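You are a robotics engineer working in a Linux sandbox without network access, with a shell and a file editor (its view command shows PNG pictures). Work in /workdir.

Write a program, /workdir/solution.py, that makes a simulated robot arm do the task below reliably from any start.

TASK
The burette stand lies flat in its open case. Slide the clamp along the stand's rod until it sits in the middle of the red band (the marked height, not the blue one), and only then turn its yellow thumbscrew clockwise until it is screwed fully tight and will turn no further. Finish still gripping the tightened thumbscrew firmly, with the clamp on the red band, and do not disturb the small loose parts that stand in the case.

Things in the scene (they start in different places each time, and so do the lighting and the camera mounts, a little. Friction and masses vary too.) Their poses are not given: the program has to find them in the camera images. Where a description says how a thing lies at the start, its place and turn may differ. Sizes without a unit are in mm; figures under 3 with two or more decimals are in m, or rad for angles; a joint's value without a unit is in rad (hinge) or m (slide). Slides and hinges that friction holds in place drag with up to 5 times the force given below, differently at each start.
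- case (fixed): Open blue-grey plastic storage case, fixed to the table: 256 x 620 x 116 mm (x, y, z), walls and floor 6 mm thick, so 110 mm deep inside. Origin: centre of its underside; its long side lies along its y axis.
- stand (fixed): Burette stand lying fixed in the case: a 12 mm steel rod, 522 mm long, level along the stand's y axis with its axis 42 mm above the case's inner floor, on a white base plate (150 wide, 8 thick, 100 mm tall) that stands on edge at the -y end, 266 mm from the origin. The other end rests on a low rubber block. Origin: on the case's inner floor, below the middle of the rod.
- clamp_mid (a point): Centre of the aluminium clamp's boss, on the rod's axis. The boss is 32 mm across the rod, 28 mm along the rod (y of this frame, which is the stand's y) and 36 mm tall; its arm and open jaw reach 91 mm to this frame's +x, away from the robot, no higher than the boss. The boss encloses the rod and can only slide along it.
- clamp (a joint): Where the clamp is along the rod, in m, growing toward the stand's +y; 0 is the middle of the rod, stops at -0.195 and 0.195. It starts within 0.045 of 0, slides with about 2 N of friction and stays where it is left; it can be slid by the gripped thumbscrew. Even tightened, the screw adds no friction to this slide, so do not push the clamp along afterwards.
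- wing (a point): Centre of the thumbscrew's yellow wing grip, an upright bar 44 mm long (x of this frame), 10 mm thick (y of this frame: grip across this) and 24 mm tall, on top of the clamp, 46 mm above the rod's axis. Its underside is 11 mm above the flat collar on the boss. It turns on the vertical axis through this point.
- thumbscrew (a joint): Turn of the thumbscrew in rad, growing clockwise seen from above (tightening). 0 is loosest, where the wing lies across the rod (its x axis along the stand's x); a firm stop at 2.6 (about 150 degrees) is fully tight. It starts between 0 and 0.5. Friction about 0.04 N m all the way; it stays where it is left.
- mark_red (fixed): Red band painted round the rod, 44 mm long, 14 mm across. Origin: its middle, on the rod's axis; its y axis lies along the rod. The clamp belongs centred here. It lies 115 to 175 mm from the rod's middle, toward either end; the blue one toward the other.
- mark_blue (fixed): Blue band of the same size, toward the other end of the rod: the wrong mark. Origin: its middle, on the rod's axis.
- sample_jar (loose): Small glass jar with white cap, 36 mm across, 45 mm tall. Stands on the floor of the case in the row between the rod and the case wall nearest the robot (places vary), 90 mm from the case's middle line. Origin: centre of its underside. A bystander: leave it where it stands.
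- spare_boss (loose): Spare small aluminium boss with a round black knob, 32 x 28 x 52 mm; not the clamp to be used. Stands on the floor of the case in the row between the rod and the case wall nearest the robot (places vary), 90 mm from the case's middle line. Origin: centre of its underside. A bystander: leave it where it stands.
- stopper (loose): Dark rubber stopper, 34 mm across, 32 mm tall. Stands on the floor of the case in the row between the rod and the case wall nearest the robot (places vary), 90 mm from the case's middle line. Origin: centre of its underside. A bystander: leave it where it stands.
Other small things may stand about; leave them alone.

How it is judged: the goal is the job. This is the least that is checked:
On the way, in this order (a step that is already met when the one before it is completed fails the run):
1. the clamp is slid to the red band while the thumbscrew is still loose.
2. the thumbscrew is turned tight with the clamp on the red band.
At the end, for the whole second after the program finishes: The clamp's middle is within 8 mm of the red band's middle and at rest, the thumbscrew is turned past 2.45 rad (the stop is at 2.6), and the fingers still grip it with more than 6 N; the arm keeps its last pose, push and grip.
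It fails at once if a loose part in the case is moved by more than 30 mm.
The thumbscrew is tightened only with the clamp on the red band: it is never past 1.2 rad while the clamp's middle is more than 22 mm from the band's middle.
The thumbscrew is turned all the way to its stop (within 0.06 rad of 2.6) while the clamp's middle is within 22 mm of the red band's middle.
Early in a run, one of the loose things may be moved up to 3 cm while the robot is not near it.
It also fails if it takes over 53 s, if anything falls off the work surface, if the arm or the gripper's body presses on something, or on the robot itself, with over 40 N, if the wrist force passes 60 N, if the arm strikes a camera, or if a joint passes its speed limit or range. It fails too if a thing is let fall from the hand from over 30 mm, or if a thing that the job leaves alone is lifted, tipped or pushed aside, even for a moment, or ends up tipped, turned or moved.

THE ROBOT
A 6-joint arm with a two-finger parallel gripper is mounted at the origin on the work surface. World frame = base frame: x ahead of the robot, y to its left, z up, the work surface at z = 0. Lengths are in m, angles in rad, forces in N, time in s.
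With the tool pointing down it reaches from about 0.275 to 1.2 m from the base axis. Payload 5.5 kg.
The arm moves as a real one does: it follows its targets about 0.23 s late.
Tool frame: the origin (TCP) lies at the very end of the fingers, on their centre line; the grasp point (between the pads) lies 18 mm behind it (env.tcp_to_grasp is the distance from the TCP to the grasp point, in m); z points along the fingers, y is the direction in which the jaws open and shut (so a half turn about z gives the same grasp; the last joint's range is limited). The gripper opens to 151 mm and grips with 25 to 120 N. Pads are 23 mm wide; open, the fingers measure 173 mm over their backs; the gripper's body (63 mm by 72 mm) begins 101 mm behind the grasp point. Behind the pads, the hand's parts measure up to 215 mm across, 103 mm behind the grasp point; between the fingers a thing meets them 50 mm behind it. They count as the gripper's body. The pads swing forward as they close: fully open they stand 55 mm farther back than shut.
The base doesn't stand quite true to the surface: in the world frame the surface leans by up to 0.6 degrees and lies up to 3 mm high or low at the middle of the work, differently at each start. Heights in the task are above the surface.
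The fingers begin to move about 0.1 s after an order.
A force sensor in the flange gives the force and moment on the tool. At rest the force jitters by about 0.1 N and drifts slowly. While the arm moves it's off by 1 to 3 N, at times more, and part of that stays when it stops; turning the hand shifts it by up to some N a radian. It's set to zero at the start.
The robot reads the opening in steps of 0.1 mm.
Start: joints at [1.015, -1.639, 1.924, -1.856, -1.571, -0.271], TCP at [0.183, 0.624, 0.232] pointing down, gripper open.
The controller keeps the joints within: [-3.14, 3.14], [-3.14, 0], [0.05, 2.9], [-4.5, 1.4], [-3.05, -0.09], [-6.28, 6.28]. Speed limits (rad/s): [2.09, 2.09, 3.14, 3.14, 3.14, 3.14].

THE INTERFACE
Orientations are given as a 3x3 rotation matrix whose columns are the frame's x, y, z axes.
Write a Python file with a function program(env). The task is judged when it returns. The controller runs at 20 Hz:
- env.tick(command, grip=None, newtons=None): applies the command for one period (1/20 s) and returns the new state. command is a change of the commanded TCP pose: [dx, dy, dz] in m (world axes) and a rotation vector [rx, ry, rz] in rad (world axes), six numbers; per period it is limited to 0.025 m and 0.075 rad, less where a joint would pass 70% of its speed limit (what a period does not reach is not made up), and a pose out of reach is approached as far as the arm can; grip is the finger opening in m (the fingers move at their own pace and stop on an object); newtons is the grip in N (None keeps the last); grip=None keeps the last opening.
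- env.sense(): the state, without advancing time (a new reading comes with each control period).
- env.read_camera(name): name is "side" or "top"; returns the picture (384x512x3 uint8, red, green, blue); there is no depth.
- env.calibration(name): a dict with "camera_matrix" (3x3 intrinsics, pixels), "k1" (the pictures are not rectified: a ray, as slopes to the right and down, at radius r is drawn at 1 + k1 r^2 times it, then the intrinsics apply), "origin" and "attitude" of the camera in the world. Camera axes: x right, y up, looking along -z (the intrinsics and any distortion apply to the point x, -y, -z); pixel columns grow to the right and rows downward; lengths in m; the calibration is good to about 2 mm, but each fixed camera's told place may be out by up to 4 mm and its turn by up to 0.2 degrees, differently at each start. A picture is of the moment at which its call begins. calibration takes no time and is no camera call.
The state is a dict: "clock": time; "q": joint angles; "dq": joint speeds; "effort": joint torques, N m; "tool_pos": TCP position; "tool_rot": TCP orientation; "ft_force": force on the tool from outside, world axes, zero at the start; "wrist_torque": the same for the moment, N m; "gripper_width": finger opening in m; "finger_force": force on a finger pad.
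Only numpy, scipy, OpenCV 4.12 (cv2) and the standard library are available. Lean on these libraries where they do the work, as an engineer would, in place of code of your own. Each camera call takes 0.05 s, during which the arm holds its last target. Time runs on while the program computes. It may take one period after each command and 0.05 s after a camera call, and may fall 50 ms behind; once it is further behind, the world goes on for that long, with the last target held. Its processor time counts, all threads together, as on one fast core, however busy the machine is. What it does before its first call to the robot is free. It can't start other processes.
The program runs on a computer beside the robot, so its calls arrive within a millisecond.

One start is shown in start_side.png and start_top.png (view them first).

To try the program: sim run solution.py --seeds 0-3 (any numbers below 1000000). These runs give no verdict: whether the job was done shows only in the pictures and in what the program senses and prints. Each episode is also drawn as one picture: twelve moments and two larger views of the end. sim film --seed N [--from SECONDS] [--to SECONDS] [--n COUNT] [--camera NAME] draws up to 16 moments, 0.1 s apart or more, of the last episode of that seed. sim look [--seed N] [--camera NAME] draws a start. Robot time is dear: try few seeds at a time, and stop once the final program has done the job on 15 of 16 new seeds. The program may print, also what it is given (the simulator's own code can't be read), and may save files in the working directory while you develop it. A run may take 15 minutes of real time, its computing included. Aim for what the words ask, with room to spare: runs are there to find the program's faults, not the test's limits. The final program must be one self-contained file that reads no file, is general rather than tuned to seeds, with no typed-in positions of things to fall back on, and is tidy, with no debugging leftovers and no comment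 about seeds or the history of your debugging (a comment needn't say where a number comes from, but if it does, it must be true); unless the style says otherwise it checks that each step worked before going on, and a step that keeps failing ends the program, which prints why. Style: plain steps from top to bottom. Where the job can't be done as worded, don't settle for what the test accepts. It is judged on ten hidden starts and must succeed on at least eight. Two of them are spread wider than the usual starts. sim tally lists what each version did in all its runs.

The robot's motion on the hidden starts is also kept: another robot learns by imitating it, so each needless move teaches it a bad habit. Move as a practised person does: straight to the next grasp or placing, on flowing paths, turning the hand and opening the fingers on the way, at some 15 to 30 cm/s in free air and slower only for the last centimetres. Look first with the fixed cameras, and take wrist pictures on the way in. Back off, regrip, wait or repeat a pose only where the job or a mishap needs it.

View /workdir/start_side.png

View /workdir/start_top.png

```bash
cd /workdir; ls -la; sim --help; sim run --help; sim look --help; sim film --help
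```

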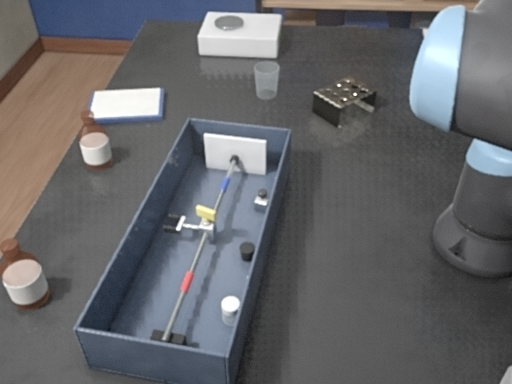

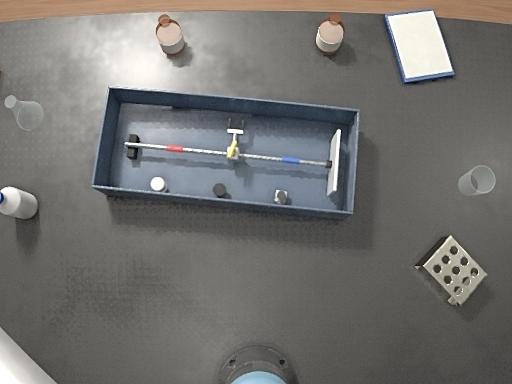

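```text
total 512
drwxr-xr-x  3 agent agent   4096 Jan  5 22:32 .
drwxr-xr-x 23 root  root    4096 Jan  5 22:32 ..
drwxr-xr-x  2 agent agent   4096 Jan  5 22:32 pics
-rw-r--r--  1 agent agent 247276 Jan  1  1970 start_side.png
-rw-r--r--  1 agent agent 258276 Jan  1  1970 start_top.png
usage: sim [-h] {run,look,film,tally} ...

positional arguments:
  {run,look,film,tally}

options:
  -h, --help            show this help message and exit
usage: sim run [-h] [--seeds SEEDS] [--film] program

positional arguments:
  program

options:
  -h, --help     show this help message and exit
  --seeds SEEDS
  --film
usage: sim look [-h] [--seed SEED] [--camera CAMERA]

options:
  -h, --help       show this help message and exit
  --seed SEED
  --camera CAMERA
usage: sim film [-h] [--seed SEED] [--from START] [--to STOP] [--n N]
                [--camera CAMERA]

options:
  -h, --help       show this help message and exit
  --seed SEED
  --from START
  --to STOP
  --n N
  --camera CAMERA
```

```bash
cd /workdir; mkdir -p data; cat > grab.py <<'E'
import numpy as np, pickle, os
def program(env):
    d={n:(env.read_camera(n),env.calibration(n)) for n in("side","top")}
    d['s']=env.sense(); d['g']=env.tcp_to_grasp
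    k=int(abs(d['top'][1]['origin'][0])*1e7)
    pickle.dump(d,open(f'data/{k}.pkl','wb'))
    print(k,d['side'][1],d['top'][1],d['s'],d['g'])
E
sim run grab.py --seeds 0-1; ls data pics; sim look --seed 3; sim tally; python3 -c "import cv2,scipy;print(cv2.__version__)"
```

```text
seed 0: ran (1.4 s)
  peaks (forces smoothed over 0.04 s; joint_speed as a share of its limit): {'wrist_N': 0.03, 'joint_speed': 0.0}
  printed:
    2679331 {'camera_matrix': array([[540.35030046,   0.        , 248.65173018],
           [  0.        , 540.35030046, 193.86644608],
           [  0.        ,   0.        ,   1.        ]]), 'k1': 0.0611890404438167, 'origin': array([0.38979641, 0.84059099, 0.84462958]), 'attitude': array([[-0.99158019,  0.095986  , -0.0869219 ],
           [-0.12873265, -0.65798814,  0.74194307],
           [ 0.01402257,  0.74688573,  0.66480454]])} {'camera_matrix': array([[487.67495454,   0.        , 253.18926348],
           [  0.        , 487.67495454, 191.80691713],
           [  0.        ,   0.        ,   1.        ]]), 'k1': -0.19966754318294308, 'origin': array([ 0.26793315, -0.01198958,  1.2055315 ]), 'attitude': array([[-0.00586779,  0.98142209, -0.19177136],
           [-0.99997601, -0.00646476, -0.00248736],
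           [-0.00368091,  0.19175216,  0.98143648]])} {'clock': 0.1, 'q': array([ 1.0149989 , -1.638698  ,  1.92419916, -1.85629974, -1.5707995 ,
           -0.27100003]), 'dq': array([ 1.14236437e-03, -6.99972582e-04,  5.63609055e-04,  8.01442028e-05,
            4.01925501e-04,  2.70723858e-03]), 'effort': array([ 1.52919621e-02, -4.08099399e+01, -4.71117878e+01, -4.50359321e+00,
            3.15879518e-03,  1.69790821e-03]), 'tool_pos': array([0.1826381 , 0.62383079, 0.23201015]), 'tool_rot': array([[ 2.80963018e-01,  9.59718595e-01,  3.88102155e-06],
           [ 9.59718595e-01, -2.80963018e-01,  2.42790727e-07],
           [ 1.32343430e-06,  3.65647334e-06, -1.00000000e+00]]), 'ft_force': array([-0.01633399, -0.12894471,  0.04775361]), 'wrist_torque': array([-0.00193462,  0.00300269, -0.00427821]), 'finger_force': 0.0, 'gripper_width': 0.150849} 0.018
seed 1: ran (1.4 s)
  peaks (forces smoothed over 0.04 s; joint_speed as a share of its limit): {'wrist_N': 0.03, 'joint_speed': 0.0}
  printed:
    2628519 {'camera_matrix': array([[540.35030046,   0.        , 248.65173018],
           [  0.        , 540.35030046, 193.86644608],
           [  0.        ,   0.        ,   1.        ]]), 'k1': 0.0611890404438167, 'origin': array([0.39621464, 0.86028274, 0.8515661 ]), 'attitude': array([[-0.99523633,  0.05848479, -0.07800109],
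           [-0.09711942, -0.66461419,  0.74084803],
           [-0.00851229,  0.74489429,  0.6671282 ]])} {'camera_matrix': array([[487.67495454,   0.        , 253.18926348],
           [  0.        , 487.67495454, 191.80691713],
           [  0.        ,   0.        ,   1.        ]]), 'k1': -0.19966754318294308, 'origin': array([0.26285194, 0.00521044, 1.22724514]), 'attitude': array([[-0.04193263,  0.9805579 , -0.19169733],
           [-0.99909569, -0.04250315,  0.00113675],
           [-0.00703309,  0.19157164,  0.98145343]])} {'clock': 0.1, 'q': array([ 1.01500112, -1.63869801,  1.92420371, -1.85630163, -1.57079732,
           -0.27100407]), 'dq': array([ 4.95487003e-04,  7.37461068e-05, -3.58313893e-05,  1.24953943e-03,
            4.27476807e-04, -1.93310322e-04]), 'effort': array([-4.47980393e-01, -4.00180693e+01, -4.72607153e+01, -4.53257032e+00,
           -3.11795665e-03,  2.48307413e-03]), 'tool_pos': array([0.18263503, 0.62383013, 0.23200735]), 'tool_rot': array([[ 2.80957001e-01,  9.59720357e-01,  6.34053231e-07],
           [ 9.59720357e-01, -2.80957001e-01, -8.57265160e-07],
           [-6.44593132e-07,  8.49368442e-07, -1.00000000e+00]]), 'ft_force': array([ 0.16283053, -0.03574233,  0.02761941]), 'wrist_torque': array([ 0.00350384,  0.00760669, -0.00321493]), 'finger_force': 0.0, 'gripper_width': 0.150849} 0.018
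2 run
data:
2628519.pkl
2679331.pkl

pics:
picture: /workdir/pics/look_1.png
version 1, grab.py: 2 runs, on seeds 0-1; peak wrist force 0 N, highest fall 0 mm, largest shift of a thing to be left alone 0 mm
The program as it stands hasn't run.
4.12.0
```

```bash
cd /workdir; sed -i "s/^    print(k.*/    print(k)/" grab.py; sim run grab.py --seeds 2-11 | grep -v peaks | tr -d '\n'; cat > mont.py <<'E'
import pickle,glob,cv2,numpy as np,os
fs=sorted(glob.glob('data/*.pkl'),key=os.path.getmtime)
for n in('top','side'):
    im=[pickle.load(open(f,'rb'))[n][0][...,::-1] for f in fs]
    cv2.imwrite(f'm_{n}.png',np.vstack([np.hstack(im[i:i+4]) for i in range(0,12,4)]))
E
python3 mont.py
```

View /workdir/m_top.png

View /workdir/m_side.png

```text
seed 2: ran (1.4 s)  printed:    2602079seed 3: ran (1.4 s)  printed:    2634462seed 4: ran (1.4 s)  printed:    2605806seed 5: ran (1.4 s)  printed:    2618326seed 6: ran (1.4 s)  printed:    2983526seed 7: ran (1.4 s)  printed:    2443270seed 8: ran (1.4 s)  printed:    2878969seed 9: ran (1.4 s)  printed:    2690213seed 10: ran (1.4 s)  printed:    2967197seed 11: ran (1.4 s)  printed:    254914810 run
```

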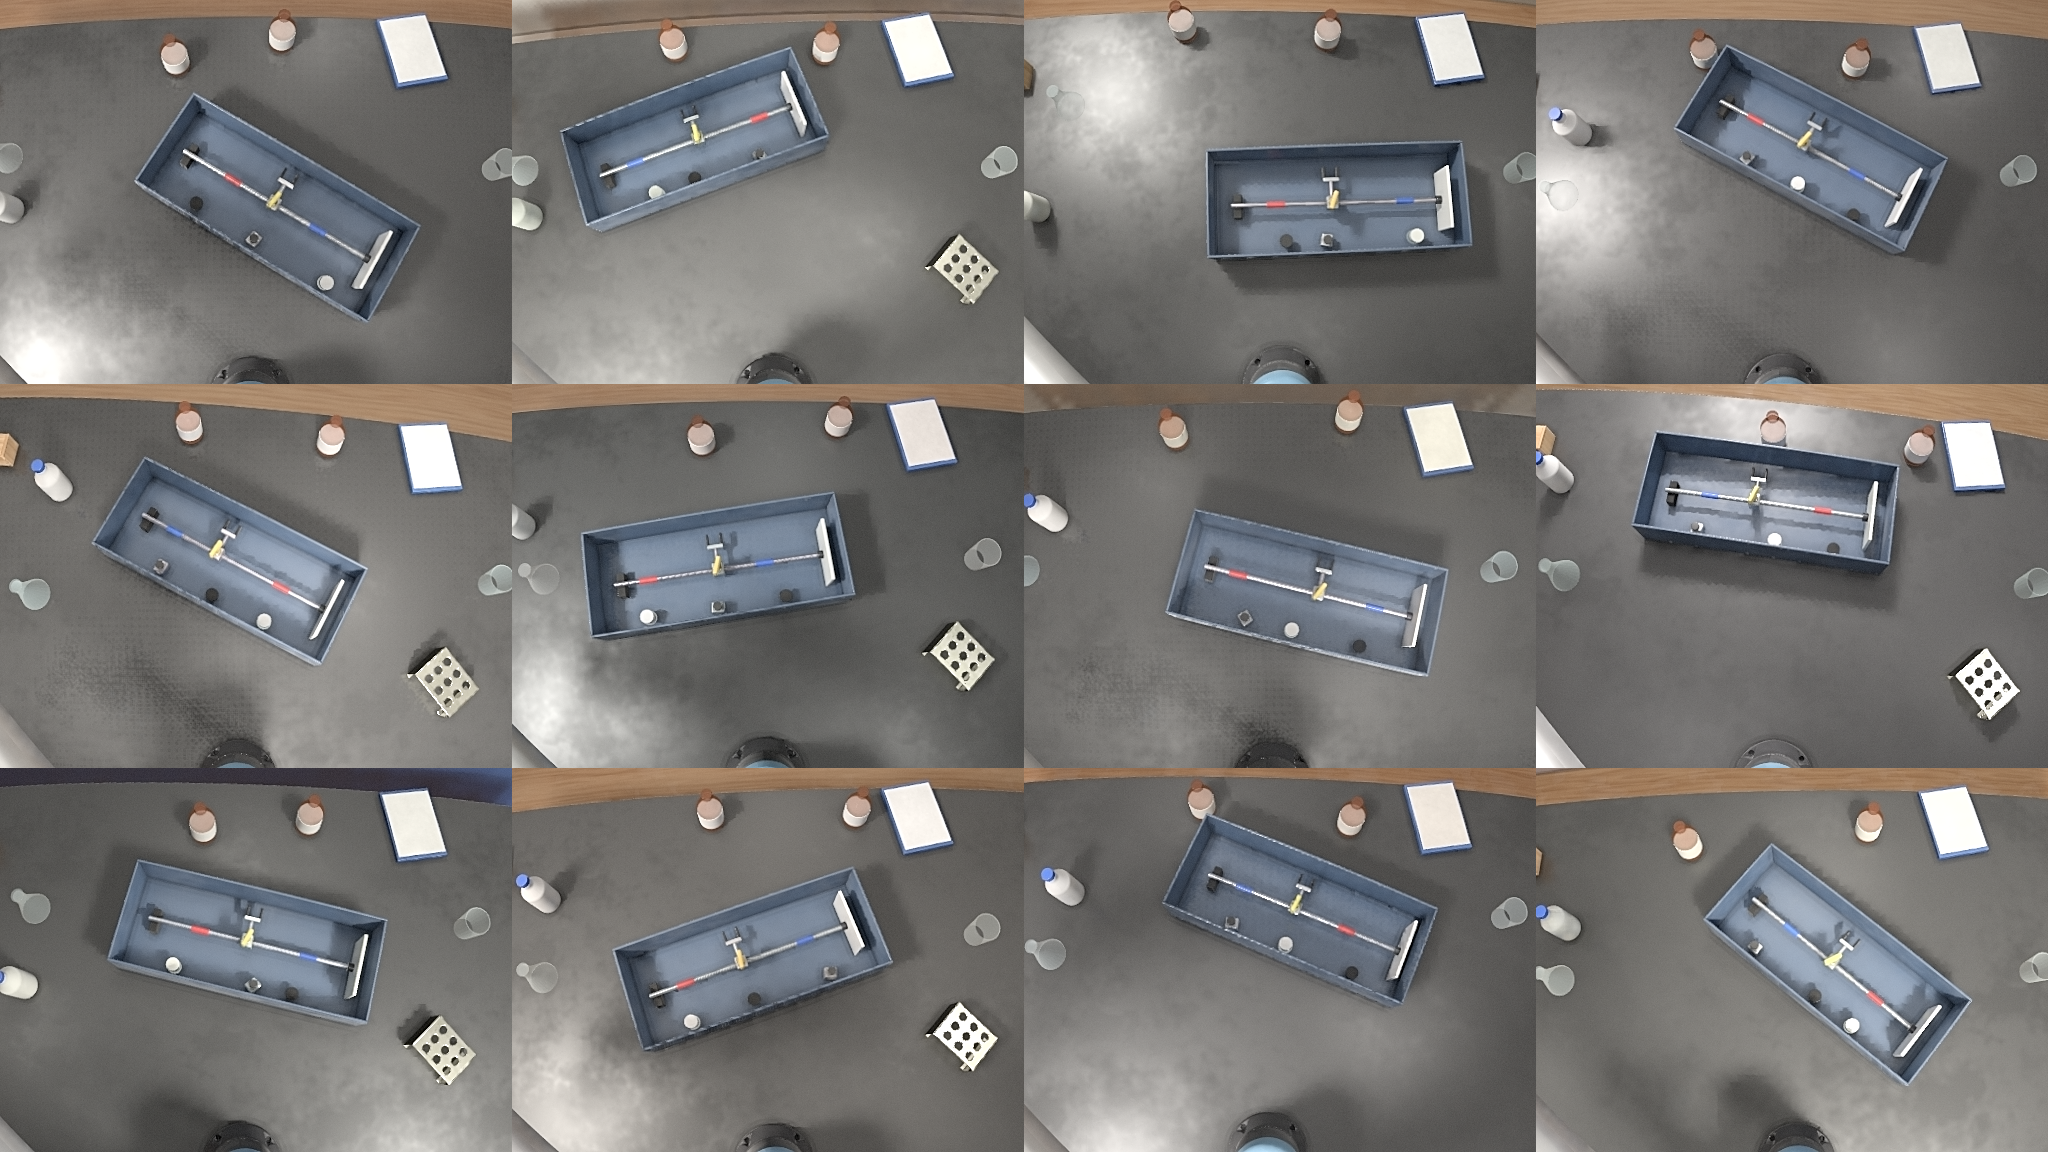

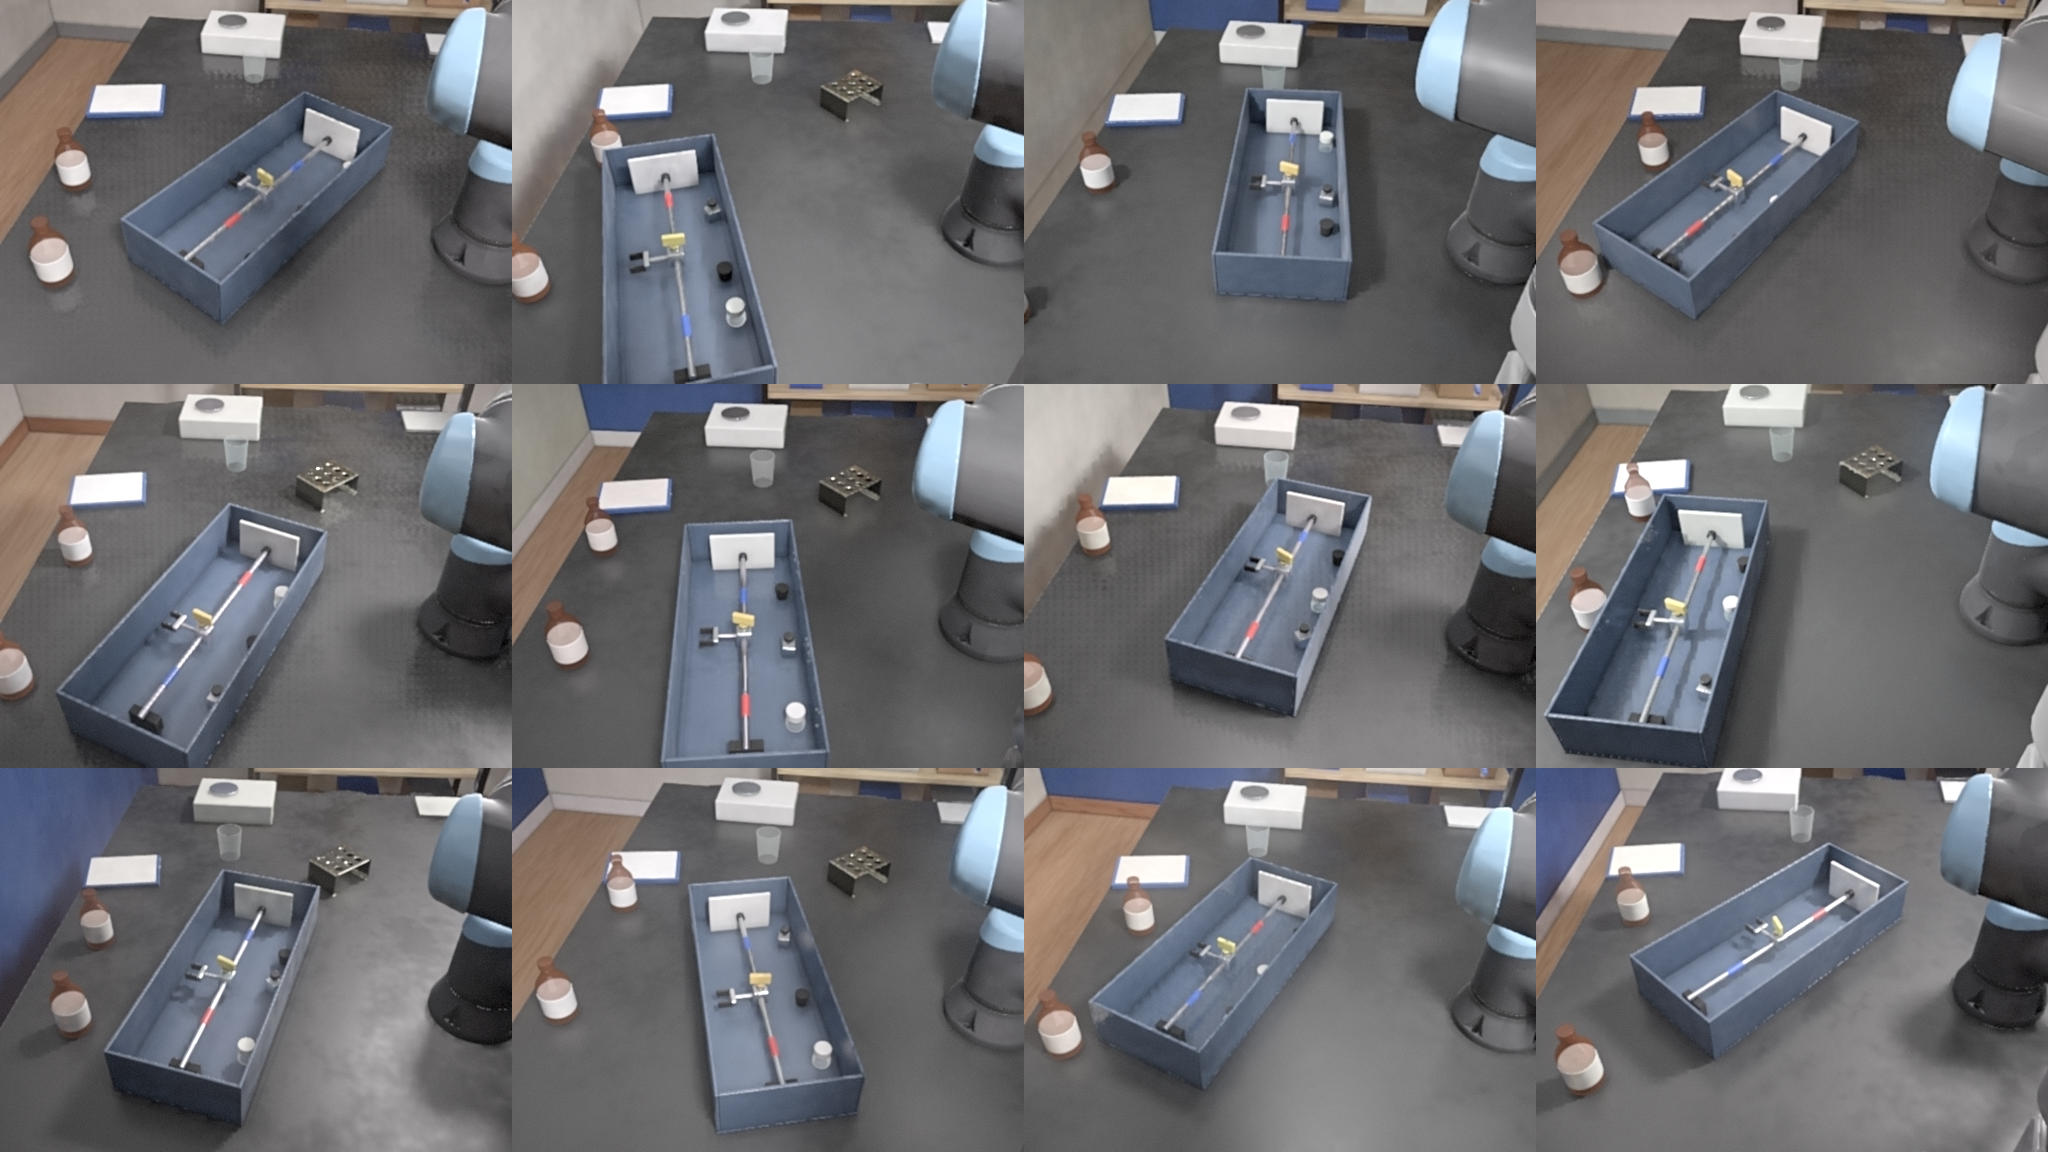

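```bash
cd /workdir; cat > zoom.py <<'E'
import pickle,glob,cv2,numpy as np,os
fs=sorted(glob.glob('data/*.pkl'),key=os.path.getmtime)
rows=[]
for f in fs:
    d=pickle.load(open(f,'rb')); row=[]
    for n in('top','side'):
        im=d[n][0]; r,g,b=np.moveaxis(im.astype(np.float32),2,0)
        for k,s in dict(y=np.minimum(r,g)-b-abs(r-g),r=r-np.maximum(g,b)-2*abs(g-b),b=b-g-.5*(g-r)).items():
            s=cv2.GaussianBlur(s,(0,0),1)
            if k!='y':
                Y,X=np.mgrid[:384,:512]; s=s*(np.hypot(X-c0[0],Y-c0[1])<105)
            y,x=np.unravel_index(s.argmax(),s.shape)
            if k=='y':c0=x,y
            print(k,im[y,x],end=' ')
            row.append(cv2.resize(cv2.getRectSubPix(im,(40,40),(x+.5,y+.5)),None,fx=4,fy=4,interpolation=0)[...,::-1])
    print(); rows.append(np.vstack(row))
cv2.imwrite('z.png',np.hstack(rows))
E
python3 zoom.py
```

View /workdir/z.png

```text
y [239 226 153] r [255 167 167] b [112 138 207] y [173 161 109] r [216 114 117] b [103 125 191] 
y [255 254 166] r [255 135 135] b [250 129 129] y [209 201 138] r [239 129 132] b [125 154 238] 
y [255 237 166] r [243 136 137] b [112 140 209] y [236 211 148] r [226 122 125] b [229 125 128] 
y [255 242 168] r [252 140 141] b [119 145 224] y [232 209 144] r [221 122 124] b [114 133 200] 
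y [255 255 174] r [255 163 163] b [129 162 236] y [246 228 178] r [255 160 164] b [255 160 164] 
y [255 243 172] r [254 137 138] b [118 149 230] y [223 201 137] r [248 133 135] b [111 136 213] 
y [255 236 161] r [245 136 137] b [255 144 146] y [198 183 128] r [251 141 143] b [135 159 237] 
y [255 255 191] r [243 134 137] b [140 164 234] y [255 253 189] r [249 148 152] b [141 169 251] 
y [255 249 169] r [254 128 129] b [251 124 125] y [190 182 138] r [254 178 181] b [161 174 228] 
y [255 225 151] r [239 130 130] b [120 144 214] y [223 198 141] r [217 124 127] b [125 144 206] 
y [254 247 167] r [250 138 139] b [246 135 136] y [195 191 135] r [210 125 130] b [127 152 224] 
y [255 255 183] r [255 151 150] b [146 186 255] y [250 247 196] r [250 184 189] b [152 174 245]
```

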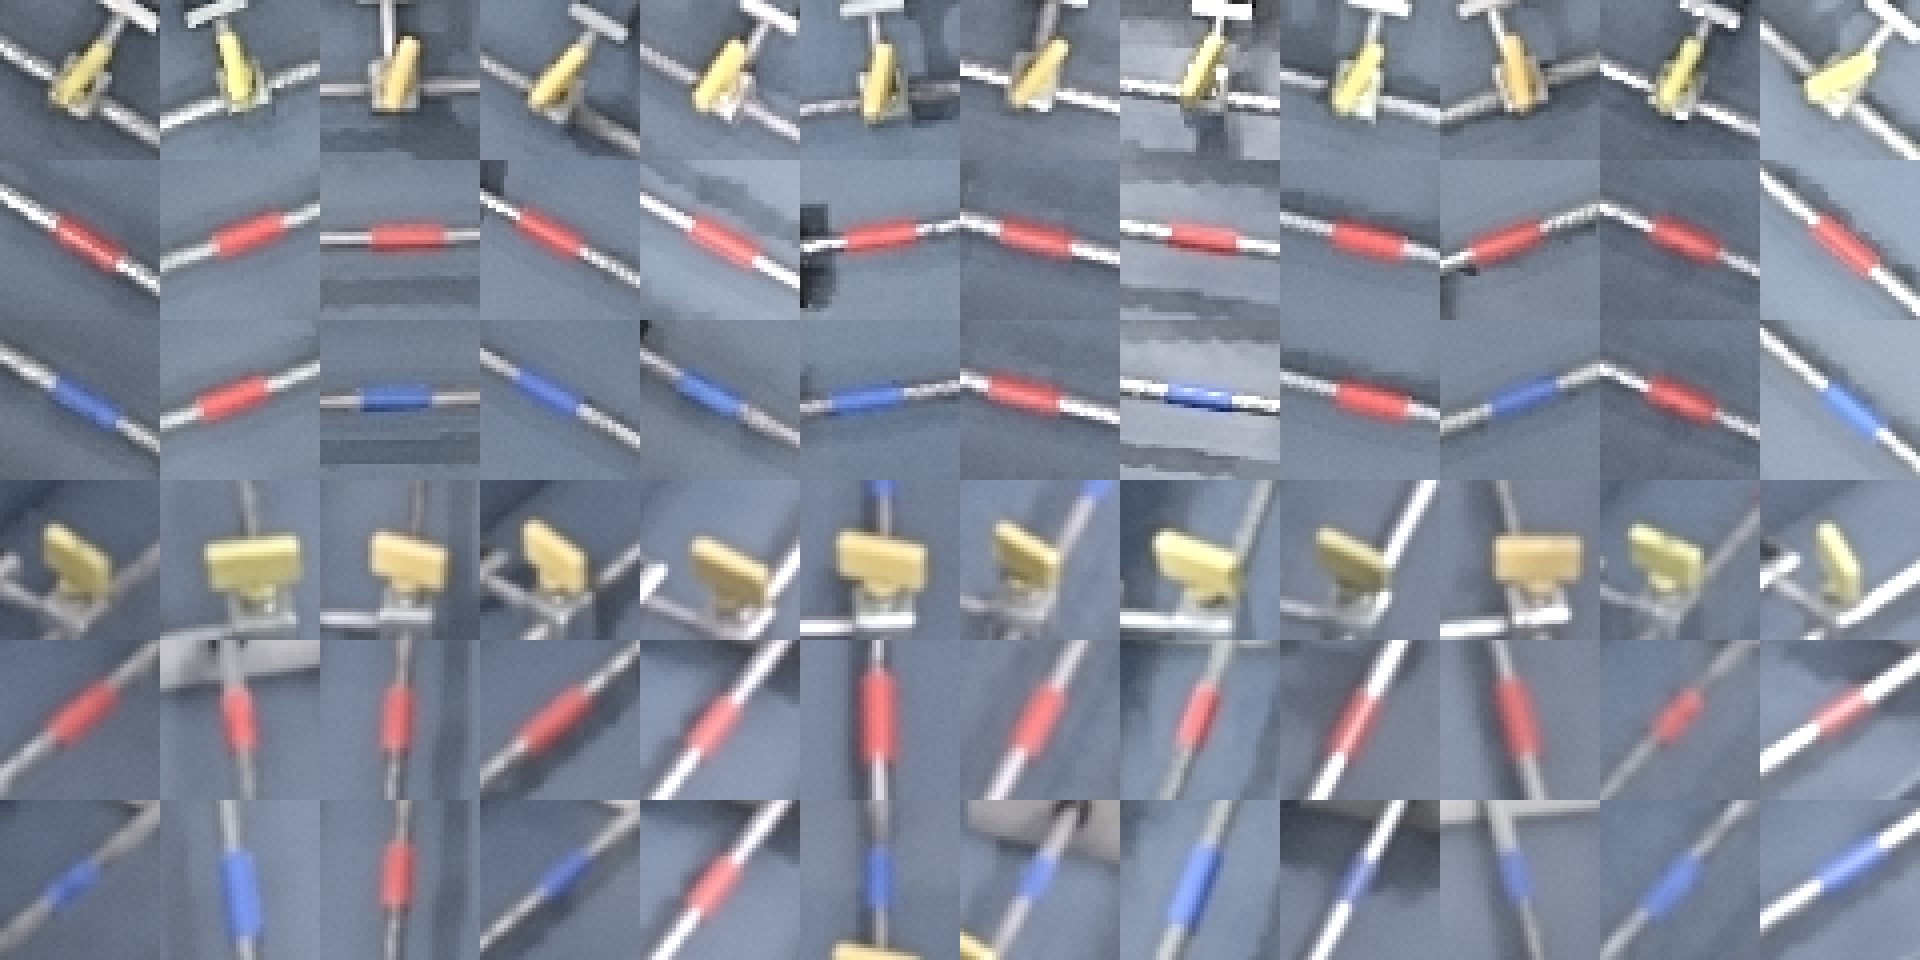

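```bash
cd /workdir; cat > vis.py <<'E'
"""Slide the burette clamp to the red band by its thumbscrew, then screw it tight."""
from itertools import product

import cv2
import numpy as np
from scipy.optimize import least_squares
from scipy.spatial.transform import Rotation

DT = 0.05
UP = np.array([0.0, 0.0, 1.0])
ROD_Z = 0.006 + 0.042              # rod axis above the work surface
WING_Z = ROD_Z + 0.046             # wing centre above the work surface
WING_SIZE = np.array([0.044, 0.010, 0.024])
WING_CORNERS = np.array(list(product((-0.5, 0.5), repeat=3))) * WING_SIZE


class Camera:
    """One picture from a fixed camera, with its calibration."""

    def __init__(self, env, name):
        cal = env.calibration(name)
        self.matrix = np.array(cal["camera_matrix"], float)
        self.distortion = np.array([cal["k1"], 0.0, 0.0, 0.0])
        self.origin = np.array(cal["origin"], float)
        self.axes = np.array(cal["attitude"], float) * [1, -1, -1]
        r, g, b = cv2.split(env.read_camera(name).astype(np.float32))
        self.red = r - np.maximum(g, b) - np.maximum(g - b, 0)
        self.blue = b - np.maximum(r, g)
        self.yellow = np.minimum(r, g) - b

    def project(self, points):
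        local = (np.reshape(points, (-1, 3)) - self.origin) @ self.axes
        zero = np.zeros(3)
        return cv2.projectPoints(local, zero, zero, self.matrix, self.distortion)[0][:, 0]

    def locate(self, pixel, height):
        """The point at this height that is seen at this pixel."""
        slopes = cv2.undistortPoints(np.array([[pixel]], float), self.matrix, self.distortion)
        ray = self.axes @ np.append(slopes, 1.0)
        return self.origin + ray * (height - self.origin[2]) / ray[2]

    def spots(self, colour, height):
        """(strength, place) of the clearest small spots of a colour, taken to lie at this height."""
        smooth = cv2.GaussianBlur(np.maximum(colour, 0), (0, 0), 0.8)
        contrast = cv2.morphologyEx(smooth, cv2.MORPH_TOPHAT, np.ones((21, 21), np.uint8))
        count, labels, stats, _ = cv2.connectedComponentsWithStats(np.uint8(contrast > 20))
        found = []
        for label in range(1, count):
            x, y, w, h, area = stats[label]
            if area < 15 or max(w, h) > 50:
                continue
            box = np.s_[y:y + h, x:x + w]
            patch = contrast[box] * (labels[box] == label)
            m = cv2.moments(np.clip(patch / patch.max() - 0.35, 0, 0.3))
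            pixel = x + m["m10"] / m["m00"], y + m["m01"] / m["m00"]
            found.append((patch.max(), self.locate(pixel, height)))
        return sorted(found, key=lambda spot: -spot[0])[:6]


def unit(vector):
    return vector / np.linalg.norm(vector)


def about_z(angle):
    return Rotation.from_rotvec(angle * UP)


def find_marks(camera):
    """Red band, blue band and wing: the spots that line up as they must on the rod, or None."""
    best, best_score = None, 0.0
    for (s1, red), (s2, blue), (s3, wing) in product(camera.spots(camera.red, ROD_Z),
                                                     camera.spots(camera.blue, ROD_Z),
                                                     camera.spots(camera.yellow, WING_Z)):
        span = np.linalg.norm(red - blue)
        if not 0.19 < span < 0.40:
            continue
        along = (red - blue) / span
        off_rod = abs((wing - red) @ np.cross(along, UP))
        score = s1 + s2 + s3 - 2000 * off_rod
        if off_rod < 0.015 and 0.04 < (red - wing) @ along < span - 0.04 and score > best_score:
            best, best_score = (red, blue, wing), score
    return best


def fit_wing(camera, centre, yaw):
    """Fit the wing's outline to the yellow in the picture; returns its centre and yaw."""
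    u, v = np.round(camera.project(centre)[0]).astype(int)
    seen = cv2.getRectSubPix(camera.yellow, (37, 37), (float(u), float(v))).ravel()
    seen = np.clip(seen / np.median(seen[seen > 0.5 * seen.max()]), 0, 0.8) / 0.8
    pixels = np.dstack(np.meshgrid(np.arange(-18, 19) + u, np.arange(-18, 19) + v)).reshape(-1, 2)

    def misfit(p):
        corners = camera.project(about_z(p[2]).apply(WING_CORNERS) + [p[0], p[1], WING_Z])
        hull = corners[cv2.convexHull(np.float32(corners), returnPoints=False)[:, 0]]
        edges = np.roll(hull, -1, axis=0) - hull
        normals = edges[:, ::-1] * [1, -1] / np.linalg.norm(edges, axis=1, keepdims=True)
        outside = (pixels @ normals.T - (hull * normals).sum(axis=1)).max(axis=1)
        return np.clip(0.5 - (outside - p[3]) / 2, 0, 1) - seen

    p = least_squares(misfit, [centre[0], centre[1], yaw, 0.0], x_scale=[0.002, 0.002, 0.1, 1],
                      loss="soft_l1", f_scale=0.2, ftol=1e-4, max_nfev=15).x
    return np.array([p[0], p[1], WING_Z]), p[2]
E
cat > tv.py <<'E'
from vis import *
import pickle,glob,os,time
np.set_printoptions(precision=1,suppress=True,linewidth=200)
class E:
    def __init__(s,d):s.d=d
    def calibration(s,n):return s.d[n][1]
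    def read_camera(s,n):return s.d[n][0]
for i,f in enumerate(sorted(glob.glob('data/*.pkl'),key=os.path.getmtime)):
    e=E(pickle.load(open(f,'rb')))
    for n in('top','side'):
        t=time.time();c=Camera(e,n);m=find_marks(c)
        if m is None:print(i,n,None);continue
        r,b,w=m;a=unit(r-b);a*=np.sign(a[1]);x=np.cross(a,UP);yaw=np.arctan2(x[1],x[0])
        w2,wy=fit_wing(c,w,yaw-.25)
        print(i,n.ljust(4),r[:2]*1e3,w2[:2]*1e3,'yaw %.2f th %.3f span %.1f d %.1f off %.1f t %.3f'%(np.degrees(yaw),yaw-wy,1e3*np.linalg.norm(r-b),1e3*(r-w2)@a,1e3*(w2-r)@x,time.time()-t),[[int(s[0]) for s in c.spots(k,0)][:3] for k in(c.red,c.blue,c.yellow)])
E
python3 tv.py
```

```text
0 top  [525.5  41.4] [467.6 -57.3] yaw -31.36 th 0.159 span 237.5 d 114.4 off 2.0 t 0.023 [[89], [53], [69]]
0 side [517.8  37.7] [460.2 -55.3] yaw -31.28 th 0.246 span 236.9 d 109.4 off -1.0 t 0.011 [[95], [46, 23], [51, 21]]
1 top  [687.9  12. ] [637.7 168.6] yaw 18.00 th 0.133 span 335.6 d -164.4 off 0.6 t 0.015 [[115, 23], [54], [84, 22]]
1 side [691.1   3.8] [639.7 164.2] yaw 18.09 th 0.083 span 334.9 d -168.5 off 0.9 t 0.015 [[103, 21], [62, 35, 26], [61, 24]]
2 top  [443.   22.7] [ 449.3 -114.5] yaw 2.90 th 0.323 span 319.4 d 137.3 off -0.7 t 0.014 [[101, 21], [50], [68, 20, 20]]
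2 side [442.1  20.4] [ 447.8 -110.4] yaw 2.91 th 0.427 span 319.2 d 130.9 off -0.9 t 0.019 [[97], [45, 44, 24], [62, 21]]
3 top  [684.2  82.3] [619.2 -41.6] yaw -28.25 th 0.204 span 292.4 d 139.9 off 1.4 t 0.015 [[104, 22, 22], [61, 57], [70]]
3 side [683.   83.9] [618.  -33.4] yaw -28.21 th 0.243 span 289.2 d 134.2 off -1.8 t 0.013 [[93, 24], [46, 35, 31], [63, 21]]
4 top  [475.5 -59.6] [546.2 106.4] yaw -22.73 th 0.091 span 305.0 d -180.4 off 1.1 t 0.016 [[92, 26, 26], [81, 57], [77]]
4 side [477.5 -62.8] [548.1 107.8] yaw -22.42 th 0.142 span 306.5 d -184.7 off 0.2 t 0.014 [[85], [36], [47]]
5 top  [478.7 283.3] [503.5 109.7] yaw 7.84 th 0.331 span 289.9 d 175.4 off 0.9 t 0.013 [[110], [59], [69]]
5 side [479.6 277.8] [503.8 110.1] yaw 8.13 th 0.376 span 287.2 d 169.5 off 0.2 t 0.019 [[110], [58, 56, 31], [63]]
6 top  [502.   86.7] [ 457.1 -109. ] yaw -13.28 th 0.421 span 343.2 d 200.8 off 1.3 t 0.014 [[103, 24, 24], [82, 48, 22], [71]]
6 side [503.   82.1] [ 456.5 -110.8] yaw -13.43 th 0.492 span 346.0 d 198.4 off -0.5 t 0.013 [[104, 22], [60, 57, 40], [53, 25]]
7 top  [667.3 -48.2] [674.3 125.3] yaw -1.89 th 0.291 span 291.1 d -173.7 off 1.2 t 0.017 [[100, 24, 23], [91, 56, 24], [58, 28, 23]]
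7 side [670.7 -52.3] [676.7 124.2] yaw -1.98 th 0.369 span 289.0 d -176.6 off -0.1 t 0.012 [[93, 21], [58, 38, 36], [65, 24]]
8 top  [564.  119.3] [538.8   2.4] yaw -12.47 th 0.275 span 274.0 d 119.6 off 0.6 t 0.015 [[120, 24, 23], [67, 53, 23], [77]]
8 side [560.9 111.6] [536.3  -3. ] yaw -12.21 th 0.344 span 276.1 d 117.1 off 0.1 t 0.013 [[69, 24], [39, 25, 24], [42, 23, 20]]
9 top  [452.4 198. ] [497.3  58.4] yaw 17.65 th 0.170 span 314.8 d 146.7 off 0.4 t 0.014 [[103], [88, 51], [70]]
9 side [449.6 201. ] [494.   68.1] yaw 17.90 th 0.177 span 311.5 d 140.1 off 1.4 t 0.014 [[86], [48, 32, 26], [56, 22]]
10 top  [ 553.5 -182.7] [604.5 -52.9] yaw -21.15 th 0.081 span 278.1 d -139.4 off 0.8 t 0.017 [[105, 22, 21], [92, 44], [76]]
10 side [ 551.2 -179.3] [601.7 -44.9] yaw -20.90 th 0.139 span 278.0 d -143.6 off -0.7 t 0.017 [[76, 21], [49, 46, 36], [55]]
11 top  [ 393.8 -195.4] [483.7 -90.4] yaw -40.47 th 0.413 span 269.9 d -138.2 off 0.2 t 0.017 [[98, 28, 27], [93, 53, 20], [69, 29]]
11 side [ 399.2 -196.5] [490.7 -88.5] yaw -40.73 th 0.461 span 270.0 d -141.6 off -1.2 t 0.013 [[54], [45, 31, 30], [47]]
```

```bash
cd /workdir; cat > ov.py <<'E'
from vis import *
import pickle,glob,os,time
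class E:
    def __init__(s,d):s.d=d
    def calibration(s,n):return s.d[n][1]
    def read_camera(s,n):return s.d[n][0]
cols=[]
for i,f in enumerate(sorted(glob.glob('data/*.pkl'),key=os.path.getmtime)[:7]):
    e=E(pickle.load(open(f,'rb')));col=[]
    for n in('top','side'):
        c=Camera(e,n);r,b,w=find_marks(c);a=unit(r-b);a*=np.sign(a[1]);x=np.cross(a,UP);yaw=np.arctan2(x[1],x[0])
        w2,wy=fit_wing(c,w,yaw-.25)
        u,v=np.round(c.project(w2)[0]).astype(int)
        P=(c.project(about_z(wy).apply(WING_CORNERS)+w2)-[u-15,v-15]+.5)*9
        for im in(e.d[n][0][...,::-1],np.dstack([np.uint8(np.clip(c.yellow*2+60,0,255))]*3)):
            z=cv2.resize(im[v-15:v+16,u-15:u+16],None,fx=9,fy=9,interpolation=0)
            cv2.polylines(z,[cv2.convexHull(np.int32(P))],True,(0,0,255));col.append(z)
    cols.append(np.vstack(col))
cv2.imwrite('z.png',np.hstack(cols))
E
python3 ov.py
```

View /workdir/z.png

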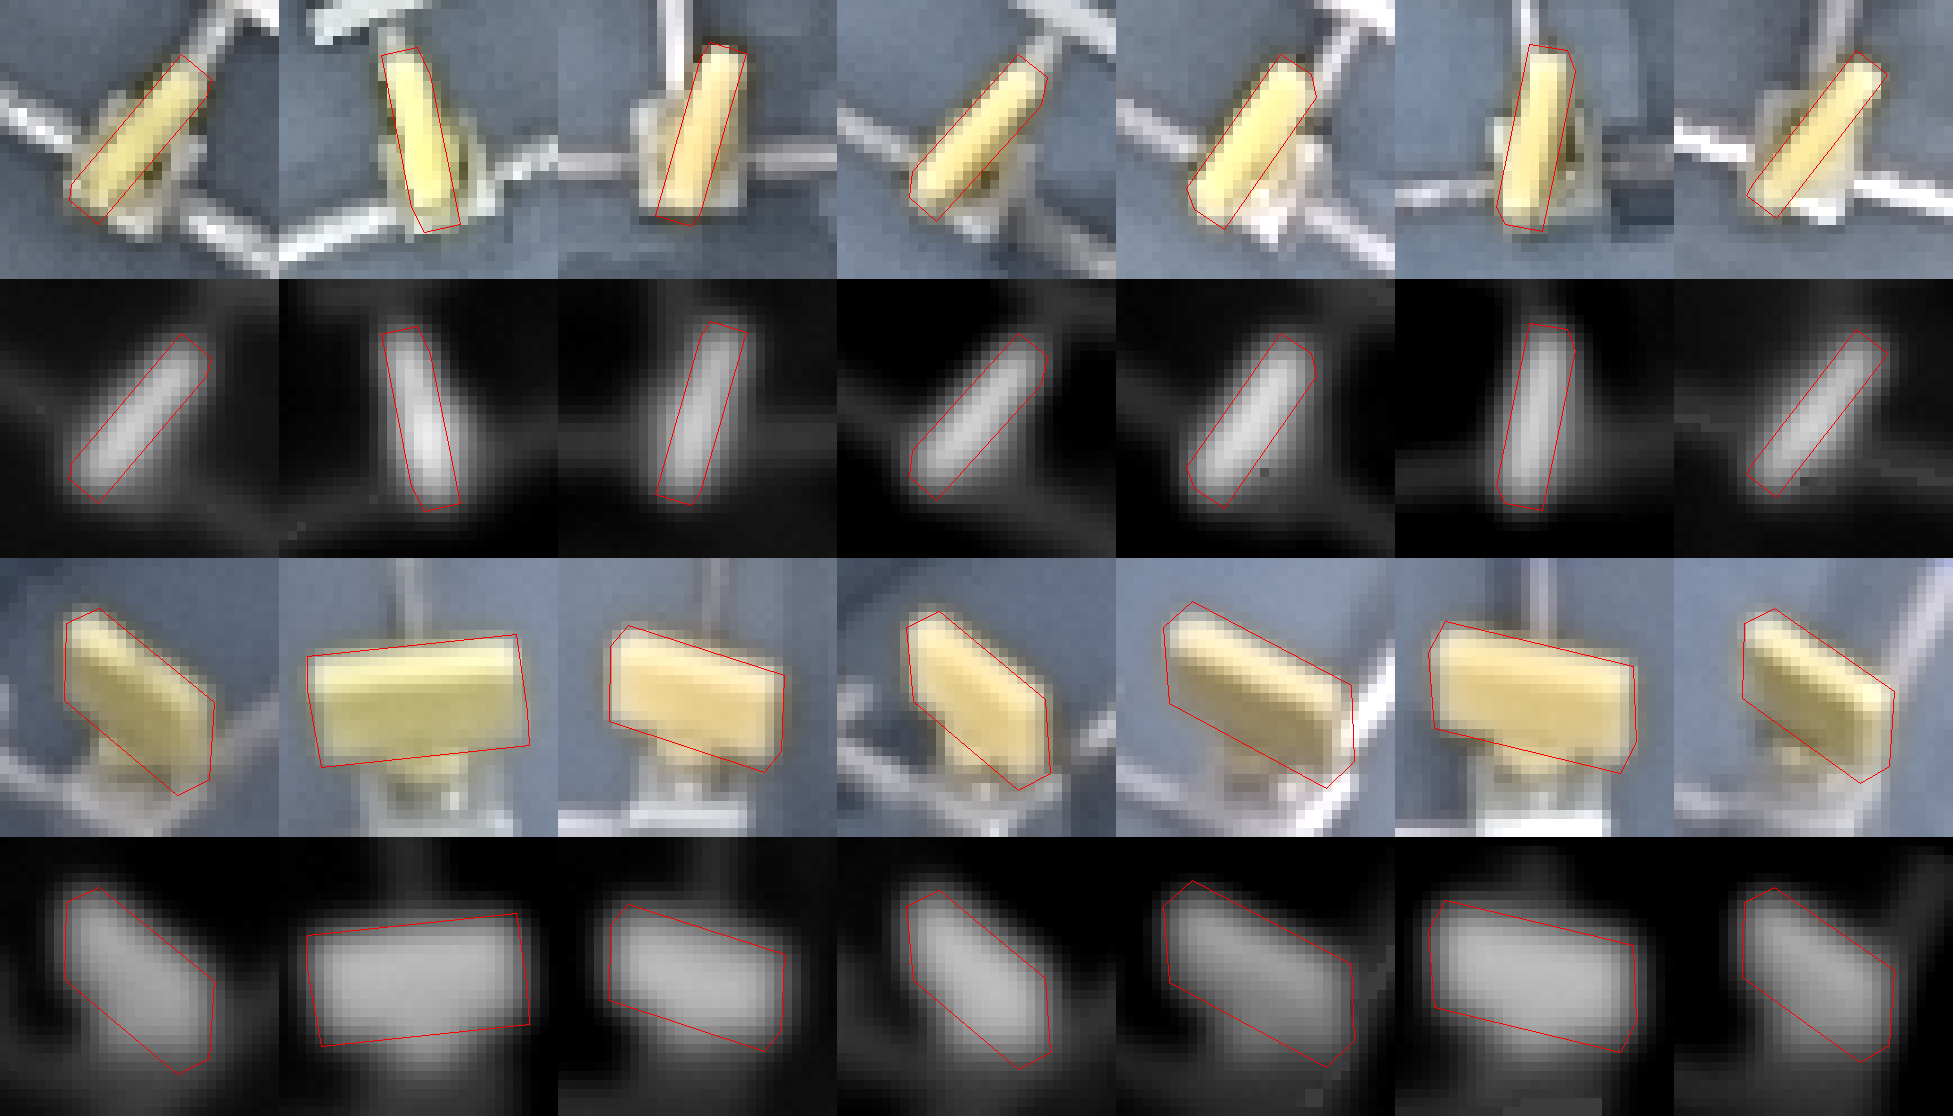

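```bash
cd /workdir; python3 - <<'E'
s=open('vis.py').read()
s=s[:s.index('def fit_wing')]+'''def coverage(pixels, corners):
    """How much of each pixel the slightly blurred convex outline of these corners covers."""
    hull = corners[cv2.convexHull(np.float32(corners), returnPoints=False)[:, 0]]
    edges = np.roll(hull, -1, axis=0) - hull
    normals = edges[:, ::-1] * [1, -1] / np.linalg.norm(edges, axis=1, keepdims=True)
    outside = (pixels @ normals.T - (hull * normals).sum(axis=1)).max(axis=2)
    return np.clip(0.5 - outside, 0, 1)


def fit_wing(camera, centre, yaw):
    """Fit a drawing of the wing (top, sides and hub) to the picture's yellow: its centre and yaw."""
    u, v = np.round(camera.project(centre)[0])
    seen = cv2.getRectSubPix(camera.yellow, (37, 37), (u, v)).ravel()
    pixels = np.dstack(np.meshgrid(np.arange(-18, 19) + u, np.arange(-18, 19) + v))

    def misfit(p):
        x, y, turn, top_shade, side_shade, hub_shade = p
        corners = camera.project(about_z(turn).apply(WING_CORNERS) + [x, y, WING_Z])
        top, body = coverage(pixels, corners[1::2]), coverage(pixels, corners)
        hub = coverage(pixels, camera.project(HUB_RIMS + [x, y, WING_Z])) * (1 - body)
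        drawn = top * top_shade + (body - top) * side_shade + hub * hub_shade + (1 - body - hub) * BG
        drawn = cv2.GaussianBlur(drawn, (0, 0), BLUR).ravel()
        return np.maximum(drawn, 5) - np.maximum(seen, 5)

    shade = float(seen.max())
    r = least_squares(misfit, [centre[0], centre[1], yaw, shade, shade, shade],
                      bounds=([-np.inf] * 3 + [0.5 * shade] * 3, [np.inf] * 3 + [1.6 * shade] * 3),
                      x_scale=[0.002, 0.002, 0.1, 20, 20, 20], ftol=1e-3, max_nfev=15)
    p = r.x
    global LAST; LAST=(r.cost,p[3:]/shade)
    return np.array([p[0], p[1], WING_Z]), p[2]
import os
BLUR=float(os.environ.get('BL',1.4));BG=float(os.environ.get('BG',-15));HR=float(os.environ.get('HR',.009));HZ=float(os.environ.get('HZ',-.018))
HUB_RIMS = np.array([[HR * np.cos(a), HR * np.sin(a), z] for a in np.arange(12) * np.pi / 6 for z in (-0.012, HZ)])
'''
open('vis.py','w').write(s)
t=open('tv.py').read()
t=t[:t.index(",[[int(s[0])")]+",int(vis.LAST[0]),vis.LAST[1]);R.append([yaw-wy,1e3*(r-w2)@a,1e3*(w2-r)@x,vis.LAST[0]])\nR=np.array(R);D=R[::2]-R[1::2];np.set_printoptions(precision=3);print(D.mean(0)[:3],D.std(0)[:3],R[::2,2:].mean(0),R[1::2,2:].mean(0))"
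open('tv.py','w').write("import vis;R=[]\n"+t)
E
python3 tv.py; for v in BL=1.1 BL=1.7 BG=0 BG=-30 HR=.007 HR=.011 HZ=-.015 HZ=-.021; do echo $v; env $v python3 tv.py | tail -1; done
```

```text
0 top  [525.5  41.4] [466.9 -56.9] yaw -31.36 th 0.149 span 237.5 d 114.4 off 1.1 t 0.034 4996 [1.  0.6 1.1]
0 side [517.8  37.7] [460.3 -56.2] yaw -31.28 th 0.231 span 236.9 d 110.2 off -0.4 t 0.022 2225 [0.9 0.8 0.8]
1 top  [687.9  12. ] [636.6 168. ] yaw 18.00 th 0.121 span 335.6 d -164.2 off -0.6 t 0.029 3856 [1.  0.6 1.6]
1 side [691.1   3.8] [639.8 163.8] yaw 18.09 th 0.047 span 334.9 d -168.0 off 0.9 t 0.030 8124 [0.8 0.8 0.8]
2 top  [443.   22.7] [ 449.  -114.4] yaw 2.90 th 0.329 span 319.4 d 137.2 off -1.0 t 0.032 3680 [1.  0.5 1.5]
2 side [442.1  20.4] [ 448.3 -112.9] yaw 2.91 th 0.413 span 319.2 d 133.4 off -0.6 t 0.025 3496 [0.6 0.9 0.8]
3 top  [684.2  82.3] [617.9 -41.1] yaw -28.25 th 0.202 span 292.4 d 140.0 off -0.0 t 0.029 1733 [1.1 0.5 1.2]
3 side [683.   83.9] [618.2 -34.3] yaw -28.21 th 0.222 span 289.2 d 134.8 off -1.2 t 0.023 2838 [0.9 0.9 0.8]
4 top  [475.5 -59.6] [546.4 106.3] yaw -22.73 th 0.099 span 305.0 d -180.5 off 1.3 t 0.032 3938 [1.  0.8 1.2]
4 side [477.5 -62.8] [547.6 110.4] yaw -22.42 th 0.128 span 306.5 d -186.9 off -1.2 t 0.038 4442 [1.  0.6 0.5]
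5 top  [478.7 283.3] [502.7 109.6] yaw 7.84 th 0.335 span 289.9 d 175.4 off 0.1 t 0.028 2804 [1.  0.5 1.1]
5 side [479.6 277.8] [503.8 109.2] yaw 8.13 th 0.364 span 287.2 d 170.4 off 0.2 t 0.028 7662 [0.8 0.9 0.8]
6 top  [502.   86.7] [ 456.2 -108.8] yaw -13.28 th 0.421 span 343.2 d 200.8 off 0.4 t 0.025 3715 [1.  0.5 1.3]
6 side [503.   82.1] [ 456.4 -110. ] yaw -13.43 th 0.487 span 346.0 d 197.6 off -0.7 t 0.029 3649 [1.  0.7 0.7]
7 top  [667.3 -48.2] [674.2 125.9] yaw -1.89 th 0.323 span 291.1 d -174.3 off 1.1 t 0.037 3699 [0.8 0.9 0.8]
7 side [670.7 -52.3] [677.1 123.1] yaw -1.98 th 0.370 span 289.0 d -175.5 off 0.3 t 0.027 6635 [0.7 0.9 0.8]
8 top  [564.  119.3] [538.5   2.6] yaw -12.47 th 0.286 span 274.0 d 119.4 off 0.4 t 0.023 4711 [1.  0.6 1.4]
8 side [560.9 111.6] [536.  -0.] yaw -12.21 th 0.357 span 276.1 d 114.3 off -0.7 t 0.054 3353 [1.1 0.6 0.5]
9 top  [452.4 198. ] [497.1  58.2] yaw 17.65 th 0.155 span 314.8 d 146.7 off 0.2 t 0.029 4346 [1.  0.5 1.4]
9 side [449.6 201. ] [494.4  66.2] yaw 17.90 th 0.179 span 311.5 d 142.0 off 1.2 t 0.036 2817 [0.7 0.9 0.8]
10 top  [ 553.5 -182.7] [604.3 -52.8] yaw -21.15 th 0.084 span 278.1 d -139.4 off 0.5 t 0.024 2462 [1.  0.6 1.3]
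10 side [ 551.2 -179.3] [602.1 -45.6] yaw -20.90 th 0.157 span 278.0 d -143.1 off -0.1 t 0.022 4023 [0.9 0.8 0.9]
11 top  [ 393.8 -195.4] [483.8 -89.9] yaw -40.47 th 0.413 span 269.9 d -138.7 off 0.0 t 0.034 7848 [1.  0.9 1.5]
11 side [ 399.2 -196.5] [490.5 -87.2] yaw -40.73 th 0.450 span 270.0 d -142.4 off -2.2 t 0.036 1453 [1.  0.7 0.6]
[-0.041  4.154  0.676] [0.041 1.231 1.152] [   0.286 3982.838] [  -0.39  4226.857]
BL=1.1
[-0.046  3.671  0.646] [0.047 1.319 1.144] [   0.43  6552.093] [  -0.216 6303.789]
BL=1.7
[-0.036  4.559  0.645] [0.036 1.363 1.241] [   0.138 2255.993] [  -0.507 2817.916]
BG=0
[-0.099  3.287  0.008] [0.072 2.758 1.879] [  -0.247 3243.385] [  -0.256 7222.813]
BG=-30
[-0.013  3.938  0.921] [0.034 1.158 1.029] [   0.713 6706.792] [  -0.208 3700.742]
HR=.007
[-0.042  4.751  0.678] [0.039 1.268 1.361] [   0.276 6894.936] [  -0.402 4750.59 ]
HR=.011
[-0.048  3.079  0.498] [0.037 1.887 1.236] [   0.344 2778.979] [  -0.154 4074.986]
HZ=-.015
[-0.048  4.766  0.731] [0.036 1.219 1.308] [   0.111 4116.938] [  -0.62  4678.818]
HZ=-.021
[-0.036  3.043  0.224] [0.046 1.923 1.152] [   0.35  3883.988] [   0.127 4193.318]
```

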